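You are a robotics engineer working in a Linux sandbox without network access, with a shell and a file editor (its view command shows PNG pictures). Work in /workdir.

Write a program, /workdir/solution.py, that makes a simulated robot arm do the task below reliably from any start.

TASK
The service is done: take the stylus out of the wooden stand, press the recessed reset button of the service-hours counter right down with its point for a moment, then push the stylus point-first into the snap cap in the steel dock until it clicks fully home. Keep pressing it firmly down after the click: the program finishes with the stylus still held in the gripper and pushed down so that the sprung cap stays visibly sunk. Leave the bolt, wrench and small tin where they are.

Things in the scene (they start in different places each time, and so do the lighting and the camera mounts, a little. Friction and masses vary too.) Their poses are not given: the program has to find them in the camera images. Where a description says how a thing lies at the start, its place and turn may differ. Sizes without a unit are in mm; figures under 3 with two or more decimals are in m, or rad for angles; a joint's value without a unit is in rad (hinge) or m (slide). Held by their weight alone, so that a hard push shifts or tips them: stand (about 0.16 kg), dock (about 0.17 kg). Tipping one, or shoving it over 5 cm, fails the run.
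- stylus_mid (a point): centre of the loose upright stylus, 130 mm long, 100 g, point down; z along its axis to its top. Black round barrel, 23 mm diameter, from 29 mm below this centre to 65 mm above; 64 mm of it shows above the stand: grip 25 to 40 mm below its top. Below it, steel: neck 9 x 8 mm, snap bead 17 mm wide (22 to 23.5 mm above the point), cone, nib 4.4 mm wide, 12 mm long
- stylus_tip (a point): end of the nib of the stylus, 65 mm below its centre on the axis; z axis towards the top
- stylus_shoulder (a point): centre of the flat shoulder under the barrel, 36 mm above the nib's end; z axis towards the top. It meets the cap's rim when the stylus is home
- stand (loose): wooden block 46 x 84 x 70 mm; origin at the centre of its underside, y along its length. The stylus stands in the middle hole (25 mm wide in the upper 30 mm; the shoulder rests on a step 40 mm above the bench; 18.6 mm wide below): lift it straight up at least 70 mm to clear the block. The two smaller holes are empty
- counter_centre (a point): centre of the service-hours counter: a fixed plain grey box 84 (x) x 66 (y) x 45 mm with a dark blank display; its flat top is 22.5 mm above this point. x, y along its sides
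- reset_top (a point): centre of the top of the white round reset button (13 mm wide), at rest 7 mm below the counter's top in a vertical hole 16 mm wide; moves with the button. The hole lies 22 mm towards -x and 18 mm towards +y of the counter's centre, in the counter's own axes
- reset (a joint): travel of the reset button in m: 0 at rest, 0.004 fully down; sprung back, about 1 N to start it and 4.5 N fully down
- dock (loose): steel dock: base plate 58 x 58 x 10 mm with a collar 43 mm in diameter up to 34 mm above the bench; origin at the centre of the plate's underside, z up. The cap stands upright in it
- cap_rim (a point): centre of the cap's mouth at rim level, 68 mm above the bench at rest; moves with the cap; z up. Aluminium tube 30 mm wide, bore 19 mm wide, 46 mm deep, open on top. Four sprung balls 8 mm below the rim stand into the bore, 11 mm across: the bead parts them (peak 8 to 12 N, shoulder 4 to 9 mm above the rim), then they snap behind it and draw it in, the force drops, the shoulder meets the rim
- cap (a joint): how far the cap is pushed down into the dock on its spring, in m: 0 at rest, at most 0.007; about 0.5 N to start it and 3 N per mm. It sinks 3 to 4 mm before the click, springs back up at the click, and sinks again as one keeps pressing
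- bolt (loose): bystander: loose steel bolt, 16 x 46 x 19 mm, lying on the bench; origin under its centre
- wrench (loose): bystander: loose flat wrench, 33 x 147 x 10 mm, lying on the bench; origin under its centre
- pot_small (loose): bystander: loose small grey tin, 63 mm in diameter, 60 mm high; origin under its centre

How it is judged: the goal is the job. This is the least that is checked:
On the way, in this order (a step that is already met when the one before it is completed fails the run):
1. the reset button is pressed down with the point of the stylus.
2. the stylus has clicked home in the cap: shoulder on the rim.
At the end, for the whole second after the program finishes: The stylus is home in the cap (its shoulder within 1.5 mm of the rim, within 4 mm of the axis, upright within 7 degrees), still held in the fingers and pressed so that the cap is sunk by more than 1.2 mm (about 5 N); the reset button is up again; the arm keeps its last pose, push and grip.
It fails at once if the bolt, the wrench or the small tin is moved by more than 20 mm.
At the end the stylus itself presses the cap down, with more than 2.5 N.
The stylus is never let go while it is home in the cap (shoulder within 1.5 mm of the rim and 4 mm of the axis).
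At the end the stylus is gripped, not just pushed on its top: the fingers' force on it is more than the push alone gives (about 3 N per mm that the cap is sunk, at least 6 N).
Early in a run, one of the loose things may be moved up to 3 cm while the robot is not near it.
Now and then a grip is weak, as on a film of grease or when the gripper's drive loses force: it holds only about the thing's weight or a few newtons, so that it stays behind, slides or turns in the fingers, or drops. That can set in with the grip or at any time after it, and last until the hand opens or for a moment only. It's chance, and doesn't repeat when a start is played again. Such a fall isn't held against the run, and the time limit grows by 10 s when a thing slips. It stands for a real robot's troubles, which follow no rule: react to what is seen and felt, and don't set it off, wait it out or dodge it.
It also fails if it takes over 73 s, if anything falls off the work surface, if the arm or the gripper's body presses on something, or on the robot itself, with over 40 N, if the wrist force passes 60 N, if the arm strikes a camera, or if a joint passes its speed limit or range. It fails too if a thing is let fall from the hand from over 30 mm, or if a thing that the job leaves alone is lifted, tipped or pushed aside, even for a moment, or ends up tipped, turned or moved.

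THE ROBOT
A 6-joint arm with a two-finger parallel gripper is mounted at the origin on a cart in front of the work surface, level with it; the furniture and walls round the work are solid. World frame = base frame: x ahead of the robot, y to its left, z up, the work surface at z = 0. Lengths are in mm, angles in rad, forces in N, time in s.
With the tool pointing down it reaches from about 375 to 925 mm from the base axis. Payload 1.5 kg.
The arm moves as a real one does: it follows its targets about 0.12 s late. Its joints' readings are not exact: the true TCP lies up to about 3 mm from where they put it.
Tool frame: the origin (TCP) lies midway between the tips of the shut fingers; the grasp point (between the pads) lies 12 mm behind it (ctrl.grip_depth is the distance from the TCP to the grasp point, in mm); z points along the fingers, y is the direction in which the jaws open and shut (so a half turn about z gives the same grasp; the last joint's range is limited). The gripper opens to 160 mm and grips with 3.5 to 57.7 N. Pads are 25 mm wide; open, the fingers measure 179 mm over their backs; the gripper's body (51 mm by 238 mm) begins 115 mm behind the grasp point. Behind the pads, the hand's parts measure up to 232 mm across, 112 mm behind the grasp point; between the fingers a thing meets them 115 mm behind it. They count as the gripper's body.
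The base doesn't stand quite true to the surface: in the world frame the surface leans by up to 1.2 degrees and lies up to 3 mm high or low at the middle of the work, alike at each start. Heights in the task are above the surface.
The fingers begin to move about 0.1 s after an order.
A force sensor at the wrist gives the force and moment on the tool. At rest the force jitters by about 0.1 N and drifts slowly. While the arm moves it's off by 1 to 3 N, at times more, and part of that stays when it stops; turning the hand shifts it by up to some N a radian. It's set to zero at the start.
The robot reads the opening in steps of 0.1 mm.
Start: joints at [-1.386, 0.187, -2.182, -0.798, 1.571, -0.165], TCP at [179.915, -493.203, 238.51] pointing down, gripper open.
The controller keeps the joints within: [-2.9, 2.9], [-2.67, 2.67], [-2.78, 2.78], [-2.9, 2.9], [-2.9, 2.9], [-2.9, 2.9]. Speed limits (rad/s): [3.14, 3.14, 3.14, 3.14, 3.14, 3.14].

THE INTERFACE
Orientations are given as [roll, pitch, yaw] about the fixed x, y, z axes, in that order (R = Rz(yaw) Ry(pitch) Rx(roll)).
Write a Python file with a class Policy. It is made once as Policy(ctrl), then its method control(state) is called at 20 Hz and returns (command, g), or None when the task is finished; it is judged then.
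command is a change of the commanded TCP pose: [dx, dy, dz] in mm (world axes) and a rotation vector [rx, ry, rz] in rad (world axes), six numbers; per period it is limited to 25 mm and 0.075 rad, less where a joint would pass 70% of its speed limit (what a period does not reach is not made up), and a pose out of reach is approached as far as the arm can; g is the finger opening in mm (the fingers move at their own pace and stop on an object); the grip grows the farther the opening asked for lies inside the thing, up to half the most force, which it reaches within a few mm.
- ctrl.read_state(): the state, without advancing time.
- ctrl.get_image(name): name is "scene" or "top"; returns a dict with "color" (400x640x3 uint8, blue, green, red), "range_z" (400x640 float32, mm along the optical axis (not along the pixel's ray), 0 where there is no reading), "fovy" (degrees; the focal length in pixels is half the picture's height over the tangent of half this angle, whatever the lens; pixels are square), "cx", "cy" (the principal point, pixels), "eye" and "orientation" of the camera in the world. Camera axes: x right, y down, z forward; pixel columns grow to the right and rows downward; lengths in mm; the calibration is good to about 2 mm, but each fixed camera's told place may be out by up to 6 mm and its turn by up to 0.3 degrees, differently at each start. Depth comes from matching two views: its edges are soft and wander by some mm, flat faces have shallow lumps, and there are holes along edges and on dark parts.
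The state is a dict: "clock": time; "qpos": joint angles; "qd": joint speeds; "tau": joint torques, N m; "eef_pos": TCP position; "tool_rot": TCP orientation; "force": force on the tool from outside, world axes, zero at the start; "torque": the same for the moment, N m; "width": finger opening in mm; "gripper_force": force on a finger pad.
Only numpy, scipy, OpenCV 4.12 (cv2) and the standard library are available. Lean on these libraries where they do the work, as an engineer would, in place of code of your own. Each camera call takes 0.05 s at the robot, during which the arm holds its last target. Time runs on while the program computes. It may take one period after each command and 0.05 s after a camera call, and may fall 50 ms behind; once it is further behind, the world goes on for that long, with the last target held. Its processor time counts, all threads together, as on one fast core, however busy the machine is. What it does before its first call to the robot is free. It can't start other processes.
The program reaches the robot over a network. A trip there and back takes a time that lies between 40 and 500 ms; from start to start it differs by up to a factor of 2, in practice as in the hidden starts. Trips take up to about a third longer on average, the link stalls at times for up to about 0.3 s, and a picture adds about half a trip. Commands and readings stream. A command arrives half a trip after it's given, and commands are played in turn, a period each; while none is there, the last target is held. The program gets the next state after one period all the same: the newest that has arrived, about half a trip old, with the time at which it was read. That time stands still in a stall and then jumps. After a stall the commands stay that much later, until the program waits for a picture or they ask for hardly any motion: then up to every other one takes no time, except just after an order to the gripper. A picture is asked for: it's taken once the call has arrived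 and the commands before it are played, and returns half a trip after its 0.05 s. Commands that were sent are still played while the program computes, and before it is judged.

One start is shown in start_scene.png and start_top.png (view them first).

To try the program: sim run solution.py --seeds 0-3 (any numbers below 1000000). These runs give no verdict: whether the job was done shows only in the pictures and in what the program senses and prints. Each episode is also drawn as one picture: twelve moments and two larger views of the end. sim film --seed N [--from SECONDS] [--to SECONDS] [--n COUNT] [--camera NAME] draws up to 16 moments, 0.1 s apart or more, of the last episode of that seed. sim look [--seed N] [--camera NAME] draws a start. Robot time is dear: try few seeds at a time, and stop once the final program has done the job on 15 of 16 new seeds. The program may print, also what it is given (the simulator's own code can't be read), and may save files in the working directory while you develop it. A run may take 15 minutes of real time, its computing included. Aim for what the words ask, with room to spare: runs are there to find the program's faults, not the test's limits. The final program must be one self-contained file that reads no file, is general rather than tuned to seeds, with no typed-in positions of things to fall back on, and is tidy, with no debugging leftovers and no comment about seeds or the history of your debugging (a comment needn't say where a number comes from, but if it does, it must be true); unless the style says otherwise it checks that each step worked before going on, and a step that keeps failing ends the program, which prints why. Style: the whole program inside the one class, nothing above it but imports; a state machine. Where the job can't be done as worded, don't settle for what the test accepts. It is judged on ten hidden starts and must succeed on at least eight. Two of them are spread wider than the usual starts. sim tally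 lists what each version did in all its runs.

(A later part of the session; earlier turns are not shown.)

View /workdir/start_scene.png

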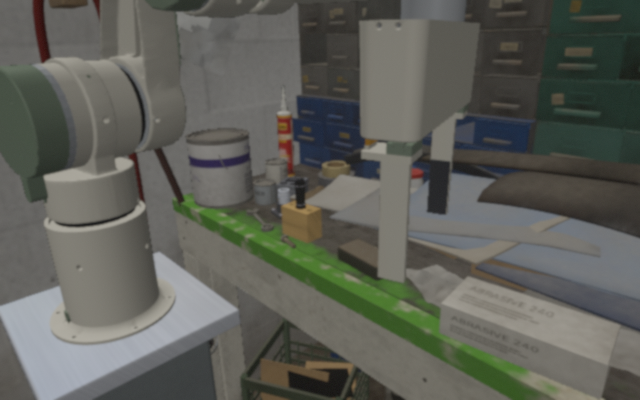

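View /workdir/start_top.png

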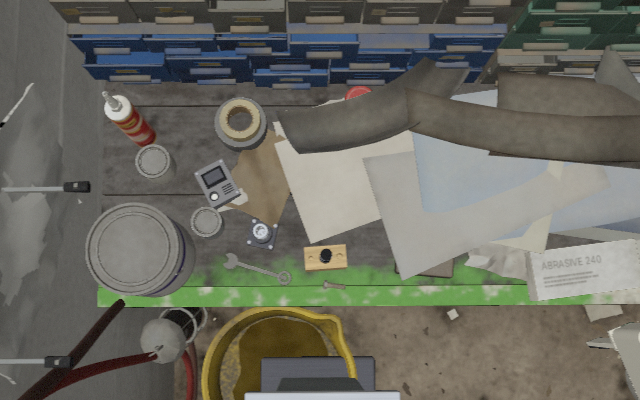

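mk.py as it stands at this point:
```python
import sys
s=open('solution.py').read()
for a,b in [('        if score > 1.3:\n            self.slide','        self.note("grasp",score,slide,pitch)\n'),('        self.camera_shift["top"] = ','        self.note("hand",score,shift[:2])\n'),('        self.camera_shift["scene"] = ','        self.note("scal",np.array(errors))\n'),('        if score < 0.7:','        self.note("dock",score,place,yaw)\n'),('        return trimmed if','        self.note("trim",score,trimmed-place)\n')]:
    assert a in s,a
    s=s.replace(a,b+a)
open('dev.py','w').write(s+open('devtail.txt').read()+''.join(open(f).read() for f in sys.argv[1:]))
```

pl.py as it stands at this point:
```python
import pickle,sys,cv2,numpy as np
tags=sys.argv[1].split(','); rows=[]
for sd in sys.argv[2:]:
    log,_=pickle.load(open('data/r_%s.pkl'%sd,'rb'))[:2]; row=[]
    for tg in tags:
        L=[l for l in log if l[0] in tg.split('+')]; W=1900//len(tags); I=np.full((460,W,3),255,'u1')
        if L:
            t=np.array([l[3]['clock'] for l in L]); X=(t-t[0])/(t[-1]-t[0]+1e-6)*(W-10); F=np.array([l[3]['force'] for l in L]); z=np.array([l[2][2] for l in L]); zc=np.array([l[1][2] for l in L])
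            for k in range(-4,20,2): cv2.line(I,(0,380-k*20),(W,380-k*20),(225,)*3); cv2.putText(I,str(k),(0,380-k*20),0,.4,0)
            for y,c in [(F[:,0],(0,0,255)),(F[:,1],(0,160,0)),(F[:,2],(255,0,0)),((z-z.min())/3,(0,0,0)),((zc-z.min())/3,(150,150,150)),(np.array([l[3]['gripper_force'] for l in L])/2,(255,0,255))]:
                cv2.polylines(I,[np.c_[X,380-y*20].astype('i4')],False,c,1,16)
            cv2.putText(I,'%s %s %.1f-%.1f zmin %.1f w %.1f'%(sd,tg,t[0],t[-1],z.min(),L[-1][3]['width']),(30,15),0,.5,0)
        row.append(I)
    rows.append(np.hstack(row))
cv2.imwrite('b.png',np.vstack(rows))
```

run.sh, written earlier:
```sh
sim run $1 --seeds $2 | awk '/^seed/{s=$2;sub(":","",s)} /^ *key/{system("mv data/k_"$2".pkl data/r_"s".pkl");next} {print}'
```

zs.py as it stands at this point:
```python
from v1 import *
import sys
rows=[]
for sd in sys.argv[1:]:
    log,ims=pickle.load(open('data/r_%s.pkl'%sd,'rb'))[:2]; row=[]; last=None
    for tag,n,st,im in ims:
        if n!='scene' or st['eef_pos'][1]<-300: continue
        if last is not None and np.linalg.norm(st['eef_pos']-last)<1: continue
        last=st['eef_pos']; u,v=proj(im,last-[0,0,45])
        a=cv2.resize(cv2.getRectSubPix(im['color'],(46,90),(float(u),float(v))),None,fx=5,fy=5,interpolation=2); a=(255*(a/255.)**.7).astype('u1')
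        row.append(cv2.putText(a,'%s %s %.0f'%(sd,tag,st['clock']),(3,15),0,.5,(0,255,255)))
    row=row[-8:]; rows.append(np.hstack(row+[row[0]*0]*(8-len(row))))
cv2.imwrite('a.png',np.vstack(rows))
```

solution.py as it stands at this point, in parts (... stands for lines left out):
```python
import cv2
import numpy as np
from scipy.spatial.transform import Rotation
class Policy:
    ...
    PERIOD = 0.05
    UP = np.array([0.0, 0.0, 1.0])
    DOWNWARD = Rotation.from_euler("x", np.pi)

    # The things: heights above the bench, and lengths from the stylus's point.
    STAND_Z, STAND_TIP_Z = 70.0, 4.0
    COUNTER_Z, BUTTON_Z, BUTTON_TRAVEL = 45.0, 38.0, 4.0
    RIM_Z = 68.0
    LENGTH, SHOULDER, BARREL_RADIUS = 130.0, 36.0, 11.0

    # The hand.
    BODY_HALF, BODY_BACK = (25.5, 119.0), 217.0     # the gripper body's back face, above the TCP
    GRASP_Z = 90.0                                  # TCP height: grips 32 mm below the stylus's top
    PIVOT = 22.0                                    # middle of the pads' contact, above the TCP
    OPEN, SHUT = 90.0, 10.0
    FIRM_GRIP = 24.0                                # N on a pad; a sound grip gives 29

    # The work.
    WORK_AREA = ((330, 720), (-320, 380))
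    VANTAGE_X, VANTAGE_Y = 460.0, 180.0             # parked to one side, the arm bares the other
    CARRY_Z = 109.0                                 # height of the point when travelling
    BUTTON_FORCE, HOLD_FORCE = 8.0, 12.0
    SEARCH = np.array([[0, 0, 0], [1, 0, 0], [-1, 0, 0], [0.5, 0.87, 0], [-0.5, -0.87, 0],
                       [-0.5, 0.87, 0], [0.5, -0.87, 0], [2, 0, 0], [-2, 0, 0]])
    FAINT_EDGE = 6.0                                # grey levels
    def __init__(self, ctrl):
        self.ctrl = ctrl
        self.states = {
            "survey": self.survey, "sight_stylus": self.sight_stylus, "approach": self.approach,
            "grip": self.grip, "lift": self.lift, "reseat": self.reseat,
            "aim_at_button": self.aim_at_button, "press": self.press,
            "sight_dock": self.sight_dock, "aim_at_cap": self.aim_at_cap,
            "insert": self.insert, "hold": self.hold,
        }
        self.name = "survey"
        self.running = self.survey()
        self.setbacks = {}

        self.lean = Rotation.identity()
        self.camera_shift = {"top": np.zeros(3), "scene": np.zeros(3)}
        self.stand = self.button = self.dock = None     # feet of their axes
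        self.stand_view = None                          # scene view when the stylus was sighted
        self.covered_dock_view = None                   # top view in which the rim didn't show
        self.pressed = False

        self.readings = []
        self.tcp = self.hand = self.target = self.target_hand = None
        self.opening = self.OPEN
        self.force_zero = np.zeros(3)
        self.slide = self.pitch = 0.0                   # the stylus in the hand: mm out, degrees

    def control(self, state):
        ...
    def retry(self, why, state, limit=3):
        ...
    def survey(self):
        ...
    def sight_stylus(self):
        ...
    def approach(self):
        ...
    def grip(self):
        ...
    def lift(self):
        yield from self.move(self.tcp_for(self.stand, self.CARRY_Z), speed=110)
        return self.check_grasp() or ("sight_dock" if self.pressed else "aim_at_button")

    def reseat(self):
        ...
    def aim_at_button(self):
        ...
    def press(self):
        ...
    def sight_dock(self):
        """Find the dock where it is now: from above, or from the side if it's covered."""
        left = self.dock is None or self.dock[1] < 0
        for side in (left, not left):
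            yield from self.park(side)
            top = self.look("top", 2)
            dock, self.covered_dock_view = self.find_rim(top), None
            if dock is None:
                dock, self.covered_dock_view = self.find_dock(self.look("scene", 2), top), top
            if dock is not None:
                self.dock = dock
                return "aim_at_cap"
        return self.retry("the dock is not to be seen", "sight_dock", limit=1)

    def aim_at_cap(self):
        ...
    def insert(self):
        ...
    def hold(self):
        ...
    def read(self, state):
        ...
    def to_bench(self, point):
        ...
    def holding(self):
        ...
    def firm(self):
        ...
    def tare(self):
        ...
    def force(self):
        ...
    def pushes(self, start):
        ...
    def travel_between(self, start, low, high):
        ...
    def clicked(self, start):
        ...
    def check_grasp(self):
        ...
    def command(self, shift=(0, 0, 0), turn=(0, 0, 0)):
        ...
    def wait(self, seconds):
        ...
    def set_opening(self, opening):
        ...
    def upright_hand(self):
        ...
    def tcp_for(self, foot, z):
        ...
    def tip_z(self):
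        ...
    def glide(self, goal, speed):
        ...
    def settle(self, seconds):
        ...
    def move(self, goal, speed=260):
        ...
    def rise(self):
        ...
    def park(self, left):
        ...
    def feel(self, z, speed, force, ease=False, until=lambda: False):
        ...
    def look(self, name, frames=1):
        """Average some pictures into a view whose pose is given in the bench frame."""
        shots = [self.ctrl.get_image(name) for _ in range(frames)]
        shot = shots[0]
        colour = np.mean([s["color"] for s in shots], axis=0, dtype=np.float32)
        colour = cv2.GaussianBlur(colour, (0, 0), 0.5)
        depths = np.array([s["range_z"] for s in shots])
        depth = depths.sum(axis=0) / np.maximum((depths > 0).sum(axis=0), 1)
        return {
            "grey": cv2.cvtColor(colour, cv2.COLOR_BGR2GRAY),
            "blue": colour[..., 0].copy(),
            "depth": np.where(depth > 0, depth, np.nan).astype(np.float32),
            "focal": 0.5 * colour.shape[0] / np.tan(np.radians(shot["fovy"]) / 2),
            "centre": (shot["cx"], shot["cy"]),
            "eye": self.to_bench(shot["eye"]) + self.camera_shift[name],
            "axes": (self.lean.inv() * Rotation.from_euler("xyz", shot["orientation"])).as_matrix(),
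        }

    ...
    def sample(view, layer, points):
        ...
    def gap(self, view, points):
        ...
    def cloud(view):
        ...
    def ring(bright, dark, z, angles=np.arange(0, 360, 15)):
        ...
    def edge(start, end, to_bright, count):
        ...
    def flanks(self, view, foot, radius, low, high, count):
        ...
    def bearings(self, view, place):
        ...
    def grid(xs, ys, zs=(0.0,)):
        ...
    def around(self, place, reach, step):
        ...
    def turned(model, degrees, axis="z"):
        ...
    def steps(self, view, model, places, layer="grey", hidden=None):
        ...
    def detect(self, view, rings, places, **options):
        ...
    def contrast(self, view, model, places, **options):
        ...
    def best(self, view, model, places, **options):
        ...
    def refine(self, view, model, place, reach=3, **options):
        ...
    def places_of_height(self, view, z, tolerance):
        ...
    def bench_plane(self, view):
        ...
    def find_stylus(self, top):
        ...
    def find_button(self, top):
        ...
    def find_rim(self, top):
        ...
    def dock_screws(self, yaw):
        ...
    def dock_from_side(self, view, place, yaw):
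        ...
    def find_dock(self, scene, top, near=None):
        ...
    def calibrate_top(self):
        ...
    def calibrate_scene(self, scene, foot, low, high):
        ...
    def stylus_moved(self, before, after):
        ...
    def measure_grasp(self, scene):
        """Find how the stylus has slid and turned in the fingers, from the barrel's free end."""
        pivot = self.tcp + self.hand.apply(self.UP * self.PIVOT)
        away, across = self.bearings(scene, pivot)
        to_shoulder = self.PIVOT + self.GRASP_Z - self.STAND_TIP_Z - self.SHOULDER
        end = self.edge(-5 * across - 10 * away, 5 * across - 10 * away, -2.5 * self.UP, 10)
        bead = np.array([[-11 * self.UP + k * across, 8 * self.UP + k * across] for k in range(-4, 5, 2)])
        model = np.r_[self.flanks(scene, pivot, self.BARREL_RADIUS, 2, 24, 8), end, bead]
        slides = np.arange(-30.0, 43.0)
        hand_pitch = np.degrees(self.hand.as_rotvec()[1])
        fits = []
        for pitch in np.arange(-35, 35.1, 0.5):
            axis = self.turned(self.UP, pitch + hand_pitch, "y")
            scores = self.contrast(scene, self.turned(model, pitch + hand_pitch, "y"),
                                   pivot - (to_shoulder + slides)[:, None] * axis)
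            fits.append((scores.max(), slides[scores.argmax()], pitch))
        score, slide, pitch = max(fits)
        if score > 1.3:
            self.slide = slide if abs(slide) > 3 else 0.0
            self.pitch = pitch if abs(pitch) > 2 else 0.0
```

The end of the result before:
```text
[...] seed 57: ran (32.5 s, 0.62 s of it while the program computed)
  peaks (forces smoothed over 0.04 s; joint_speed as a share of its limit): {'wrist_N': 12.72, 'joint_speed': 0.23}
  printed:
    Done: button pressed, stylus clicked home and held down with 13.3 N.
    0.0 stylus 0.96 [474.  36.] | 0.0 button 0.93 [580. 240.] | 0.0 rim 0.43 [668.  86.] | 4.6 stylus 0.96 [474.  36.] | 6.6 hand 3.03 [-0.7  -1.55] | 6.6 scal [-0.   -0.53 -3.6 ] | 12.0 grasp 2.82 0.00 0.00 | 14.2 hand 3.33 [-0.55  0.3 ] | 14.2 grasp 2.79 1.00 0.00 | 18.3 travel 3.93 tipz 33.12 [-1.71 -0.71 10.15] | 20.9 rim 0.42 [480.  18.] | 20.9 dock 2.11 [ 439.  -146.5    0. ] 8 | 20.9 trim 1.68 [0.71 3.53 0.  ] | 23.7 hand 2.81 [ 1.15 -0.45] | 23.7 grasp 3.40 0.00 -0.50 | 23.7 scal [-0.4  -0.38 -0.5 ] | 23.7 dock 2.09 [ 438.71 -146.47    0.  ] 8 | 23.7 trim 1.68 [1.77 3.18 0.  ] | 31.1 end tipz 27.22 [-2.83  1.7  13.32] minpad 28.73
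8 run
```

```bash
cd /workdir; cat > t2.py <<'E'
import pickle,sys,cv2,numpy as np
from solution import *
np.set_printoptions(precision=1,suppress=True,linewidth=200)
class C:
    def get_image(s,n): return s.im
def load(sd):
    log,ims,inf=pickle.load(open('data/r_%s.pkl'%sd,'rb')); p=Policy(C()); p.lean=Rotation.from_rotvec(inf['lean']); p.camera_shift=inf['shift']; return p,log,ims,inf
if __name__=='__main__':
  T=[]
  for sd in sys.argv[1:]:
    p,log,ims,inf=load(sd); row=[]; seen=set(); print(sd,inf['shift']['scene'],end=' ')
    for tag,n,st,im in ims:
        if n!='scene' or tag not in('approach','lift','aim_at_button','aim_at_cap') or tag in seen: continue
        seen.add(tag); p.ctrl.im=im; p.read(st); v=p.look('scene'); c=p.tcp-[0,0,30]; foot=p.tcp*[1,1,0]; lo,hi=150,185
        if tag=='approach': foot=inf['stand']; c=foot+[0,0,110]; lo,hi=104,128
        aw,ac=p.bearings(v,c); g=c+p.grid(np.arange(55,-55,-.25),np.arange(28,-28,-.25))@[p.UP,ac,aw]
        a=cv2.cvtColor(np.clip(255*(np.maximum(p.sample(v,'grey',g.reshape(440,-1,3)),0)/200)**.7,0,255).astype('u1'),8)
        for x in(112-44,112+44): a[::6,x]=(0,0,255)
        _,s=p.best(v,p.flanks(v,foot,11,lo,hi,10),foot+np.arange(-15,15,.2)[:,None]*ac)
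        print(tag,foot[:2],'%.1f'%((s-foot)@ac),end=' | ')
        row.append(cv2.putText(a,sd+tag,(3,15),0,.5,(0,255,255)))
    print(); T.append(np.hstack(row))
  cv2.imwrite('a.png',np.vstack([np.hstack(T[i:i+2]) for i in(0,2)]))
E
python3 t2.py 10 25 35 51 0 1 12 38 15 18 21 57
```

View /workdir/a.png

```text
10 [ 0.1  3.5 -7. ] approach [ 502.6 -169.5] -0.0 | lift [ 501.9 -169. ] 0.6 | aim_at_button [532.6 232.2] -2.8 | aim_at_cap [532.4  10.8] 1.0 | 
25 [1.5 8.  4.2] approach [ 484.7 -164.5] -0.2 | lift [ 484.3 -164.2] -0.6 | aim_at_button [533.5 178.6] -4.2 | aim_at_cap [513.7 -17.1] -0.2 | 
35 [-0.2  9.2  0.2] approach [471.3  53.6] -0.0 | lift [470.7  53.8] -0.6 | aim_at_button [526.  137.3] 1.0 | aim_at_cap [ 434.1 -162.3] 2.0 | 
51 [3.1 3.1 2.8] approach [463.3 174.3] 0.4 | lift [463.1 174.4] 1.0 | aim_at_button [585.  123.4] 0.2 | aim_at_cap [463.5 -14.6] 0.6 | 
0 [-6.4 -0.6 -2.6] approach [449.8  18.1] -0.0 | lift [449.3  18.6] -0.6 | aim_at_button [560.5 261.5] -1.4 | aim_at_cap [481.2 138.3] -0.2 | 
1 [-3.3  2.  -0.8] approach [447.6 -28.6] -0.0 | lift [446.9 -28.5] 0.4 | aim_at_button [545.8 191.3] -0.0 | aim_at_cap [505.9  93.4] -1.0 | 
12 [2.1 2.  2.6] approach [538.5  26.9] -0.6 | lift [538.   27.1] 2.4 | aim_at_button [514.4 175.6] -0.8 | aim_at_cap [ 493.8 -145.5] -1.0 | 
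38 [0.2 1.1 1.8] approach [511.8  19.1] 0.2 | lift [511.3  19.3] -0.2 | aim_at_button [536.2 177.6] -0.6 | aim_at_cap [ 515.3 -179.6] -0.2 | 
15 [-1.7  0.5  3.1] approach [420.9  36.4] -0.4 | lift [420.1  36.7] -1.2 | aim_at_button [518.7 202.3] -1.0 | aim_at_cap [ 409.3 -150.3] -0.0 | 
18 [-7.   2.4  1.4] approach [541.9  16.8] 0.2 | lift [541.7  16.9] 0.8 | aim_at_button [479.5 146.1] 0.6 | aim_at_cap [520.4 -78.1] 0.8 | 
21 [-0.   1.8 -9.3] approach [555.9  67.8] -0.0 | lift [555.5  68. ] 0.6 | aim_at_button [542.6 258.9] 0.4 | aim_at_cap [513.3 -79.5] 1.4 | 
57 [0.9 1.6 4.1] approach [477.2  33.9] 0.4 | lift [476.8  34. ] -0.0 | aim_at_button [579.5 239.8] 0.2 | aim_at_cap [ 439.7 -142.5] 0.2 |
```

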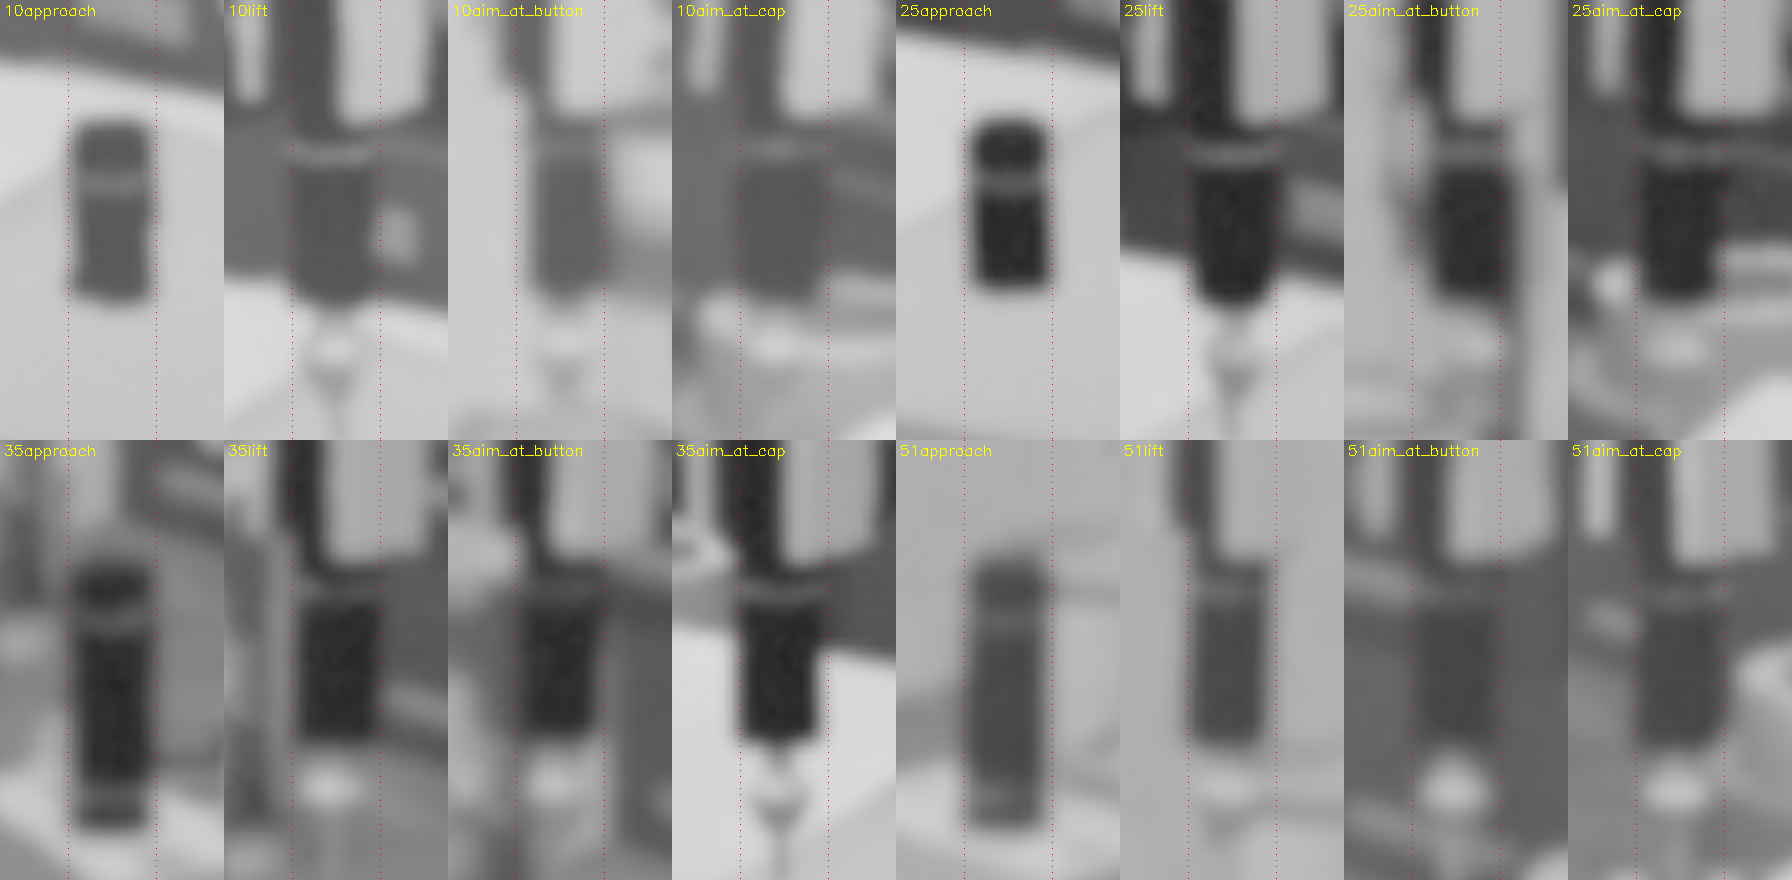

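```bash
cd /workdir; python3 - <<'E'
s=open('solution.py').read()
s=s.replace('''        """Find how the stylus has slid and turned in the fingers, from the barrel's free end."""
        pivot = self.tcp + self.hand.apply(self.UP * self.PIVOT)
        away, across = self.bearings(scene, pivot)
''','''        """Find how the stylus has slid and turned: its barrel's end against the near finger."""
        away, across = self.bearings(scene, self.tcp)
        low, high = self.hand.apply([[-self.PAD_HALF, -self.BARREL_RADIUS, z] for z in (6, 36)])
        finger = self.edge(low, high, -2.5 * across, 12)
        _, tcp = self.best(scene, finger, self.tcp + np.arange(-6, 6, 0.2)[:, None] * across)
        pivot = tcp + self.hand.apply(self.UP * self.PIVOT)
''').replace('''    OPEN, SHUT''','''    PAD_HALF = 12.5
    OPEN, SHUT''')
open('solution.py','w').write(s)
E
cat > t3.py <<'E'
from t2 import *
import t2
base=open('solution.py').read().replace('        if score > 1.3:\n            self.slide','        self.raw=(score,slide,pitch)\n        if score > 1.3:\n            self.slide')
V={'base':base,'r10':base.replace('pivot, self.BARREL_RADIUS, 2, 24','pivot, 10.2, 2, 24'),
'lin':base.replace('cv2.cvtColor(colour, cv2.COLOR_BGR2GRAY)','cv2.cvtColor(colour**2/128, cv2.COLOR_BGR2GRAY)')}
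for k,src in V.items():
    g={}; exec(src,g); t2.Policy=g['Policy']; R=[]
    for sd in sys.argv[1:]:
        p,log,ims,inf=load(sd); seen=set()
        for tag,n,st,im in ims:
            if n!='scene' or tag not in('lift','aim_at_button','aim_at_cap') or tag in seen: continue
            seen.add(tag); p.ctrl.im=im; p.read(st); p.measure_grasp(p.look('scene')); R.append(p.raw)
    R=np.array(R); print(k,R.mean(0),R.std(0),R.min(0)); print(R[:,2].reshape(-1,3).T)
E
python3 t3.py 10 25 35 51 0 1 12 38 15 18 21 57
```

```text
base [ 2.7 -0.4  1.4] [0.3 1.5 1.4] [ 2.1 -3.  -1.5]
[[ 2.   1.  -0.5  2.5  1.5  1.   3.5  2.   0.5 -0.5  2.5  1.5]
 [-1.5 -1.5  3.   1.5  0.5  1.   1.5  1.5  2.5  0.5  2.   2.5]
 [-0.5 -1.   3.5  0.   1.5  1.   2.   3.5  3.5  1.5  3.   2. ]]
r10 [ 2.8 -0.4  1.4] [0.3 1.6 1.2] [ 2.1 -3.  -1.5]
[[ 2.   1.   0.   2.5  1.5  0.5  3.   2.   1.  -0.5  2.5  1.5]
 [-1.  -1.5  2.   1.5  0.5  1.5  1.5  1.5  2.5  0.5  1.   1.5]
 [ 0.  -0.5  3.   1.   1.   1.   2.   3.   3.   2.   3.5  3. ]]
lin [2.9 2.  2.6] [0.4 5.8 3.4] [  2.   -2.  -14.5]
[[  3.5   3.    2.    4.    2.5   3.5   5.    3.5   3.    0.    4.    3.5]
 [ -0.5   0.    3.5 -14.5   1.5   2.    3.    2.5   4.    1.5   4.5   3.5]
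 [  0.    1.    4.    1.    2.5   3.    5.    5.5   5.5   4.    9.    4.5]]
```

```bash
cd /workdir; python3 - <<'E'
s=open('solution.py').read()
s=s.replace('[[-self.PAD_HALF, -self.BARREL_RADIUS, z] for','[[*self.FINGER_CORNER, z] for').replace('    PAD_HALF = 12.5\n',"    FINGER_CORNER = (-12.5, -12.7)                  # where the bright finger meets its dark pad\n")
s=s.replace('BARREL_RADIUS = 130.0, 36.0, 11.0','BARREL_RADIUS = 130.0, 36.0, 10.3').replace('abs(pitch) > 2 else','abs(pitch) > 3.5 else').replace('abs(slide) > 3 else','abs(slide) > 4 else')
open('solution.py','w').write(s)
E
python3 t3.py 10 25 35 51 0 1 12 38 15 18 21 57 | head -4
cat > inj.txt <<'E'

Dev=Policy
class Policy(Dev):
    phase=0
    def control(s,st):
        if s.phase==1 and HIDE: st=dict(st,gripper_force=28.8)
        if s.phase==0 and WHEN(s): s.phase=1; s.t0=st['clock']; ACT(s)
        r=Dev.control(s,st)
        if s.phase==1 and (s.opening>25 or st['clock']>s.t0+DUR): s.phase=2
        if r is not None and s.phase==1 and G: return r[0],G
        return r
HIDE=True; DUR=99; G=21.8; ACT=lambda s:None
E
t(){ echo "$2" > cfg.txt; python3 mk.py inj.txt cfg.txt; cp dev.py inj.py; bash run.sh inj.py $1 | grep -v -e drawn -e '^1 run'; }
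declare -f t > tf.sh
t 3 "WHEN=lambda s:s.name=='press'"
t 4 "WHEN=lambda s:s.name=='insert'"
t 5 "WHEN=lambda s:s.name=='aim_at_cap'; G=0
def ACT(s): s.dock=s.dock+[7,-8,0]"
python3 pl.py press,reseat,insert+hold 3 4 5
```

View /workdir/b.png

```text
base [ 2.7 -0.2 -0.1] [0.3 1.5 1.3] [ 2.1 -3.  -3. ]
[[-1.  -1.5 -1.5  1.   0.  -0.5  1.5  0.5 -0.5 -2.   1.   0. ]
 [-3.  -3.   1.   0.  -1.   0.   0.5  0.5  1.  -0.5  0.   0.5]
 [-2.  -2.5  1.  -0.5  0.   0.   0.   1.5  1.5  0.5  2.   1.5]]
seed 3: ran (56.3 s, 0.27 s of it while the program computed)
  peaks (forces smoothed over 0.04 s; joint_speed as a share of its limit): {'wrist_N': 12.86, 'joint_speed': 0.33}
  printed:
    22.9 s: the stylus slid in the fingers on the button; next: reseat.
    Done: button pressed, stylus clicked home and held down with 13.2 N.
    0.0 stylus 0.97 [468. -80.] | 0.0 button 0.93 [556. 230.] | 0.0 rim 0.77 [484. 102.] | 0.0 >survey | 1.0 >sight_stylus | 5.8 stylus 0.97 [468. -80.] | 5.8 >approach | 8.1 hand 2.80 [-1.45  4.85] | 8.1 scal [ 2.   -2.26  0.31] | 8.1 >grip | 12.1 >lift | 13.6 grasp 3.03 1.00 -0.50 | 13.6 >aim_at_button | 15.9 hand 3.23 [-0.55 -1.3 ] | 15.9 grasp 2.78 0.00 1.00 | 15.9 >press | 22.9 >reseat | 25.4 grasp 3.04 -5.00 0.00 | 31.6 >grip | 34.4 >lift | 35.9 grasp 3.03 1.00 -0.50 | 35.9 >aim_at_button | 38.1 hand 3.34 [-0.15  0.15] | 38.1 grasp 2.78 0.00 1.00 | 38.1 >press | 42.2 travel 3.98 tipz 33.42 [-2.06 -1.12 11.45] | 43.5 >sight_dock | 45.8 rim 0.71 [504.  96.] | 45.8 >aim_at_cap | 48.1 hand 3.00 [ 0.45 -0.3 ] | 48.1 grasp 2.44 1.00 -0.50 | 48.1 >insert | 53.1 >hold | 54.9 >done | 54.9 end tipz 27.77 [-3.47 -0.13 13.15] minpad 28.76
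seed 4: ran (39.82 s, 0.31 s of it while the program computed)
  peaks (forces smoothed over 0.04 s; joint_speed as a share of its limit): {'wrist_N': 10.85, 'joint_speed': 0.33}
  printed:
    37.5 s: the stylus is home, but slides in the fingers when pressed; next: hold.
    37.8 s: the stylus is home, but slides in the fingers when pressed; next: hold.
    38.1 s: the stylus is home, but slides in the fingers when pressed; next: hold.
    Giving up: the stylus is home, but slides in the fingers when pressed.
    0.0 stylus 0.97 [418. -94.] | 0.0 button 0.94 [568. 172.] | 0.0 rim 0.44 [662.  88.] | 0.0 >survey | 1.1 >sight_stylus | 5.9 stylus 0.97 [418. -94.] | 5.9 >approach | 8.3 hand 3.04 [ 4.   -3.85] | 8.3 scal [ 2.6  -2.87  0.48] | 8.3 >grip | 12.3 >lift | 13.8 grasp 2.98 0.00 0.50 | 13.8 >aim_at_button | 16.5 hand 3.41 [-1.3   1.85] | 16.5 grasp 2.43 2.00 0.00 | 16.5 >press | 20.7 travel 4.23 tipz 33.08 [-2.35 -0.05 11.55] | 22.0 >sight_dock | 23.2 rim 0.82 [494.  52.] | 23.2 >aim_at_cap | 24.9 hand 3.15 [ 0.3 -0.7] | 24.9 grasp 2.64 1.00 1.00 | 24.9 >insert | 30.0 >hold | 38.4 >failed | 38.4 end tipz -11.05 [0.22 0.19 6.22] minpad 28.80
seed 5: ran (36.4 s, 0.23 s of it while the program computed)
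  peaks (forces smoothed over 0.04 s; joint_speed as a share of its limit): {'wrist_N': 12.89, 'joint_speed': 0.23}
  printed:
    Done: button pressed, stylus clicked home and held down with 13.7 N.
    0.0 stylus 0.96 [434.  88.] | 0.0 button 0.94 [520. 232.] | 0.0 rim 0.84 [426. -94.] | 0.0 >survey | 1.1 >sight_stylus | 4.8 stylus 0.96 [434.  88.] | 4.8 >approach | 7.0 hand 3.05 [-0.85  0.  ] | 7.0 scal [ 2.2  -2.8   0.89] | 7.0 >grip | 10.8 >lift | 12.3 grasp 3.10 0.00 2.00 | 12.3 >aim_at_button | 13.8 hand 3.40 [-1.   0.7] | 13.8 grasp 3.04 -1.00 0.50 | 13.8 >press | 18.1 travel 4.20 tipz 32.96 [-1.65 -0.87 10.51] | 19.4 >sight_dock | 20.4 rim 0.85 [398. -82.] | 20.4 >aim_at_cap | 22.4 hand 3.23 [ 2.15 -0.6 ] | 22.4 grasp 3.03 1.00 1.00 | 22.4 >insert | 32.2 >hold | 35.0 >done | 35.0 end tipz 26.96 [-1.54  1.87 13.66] minpad 28.80
```

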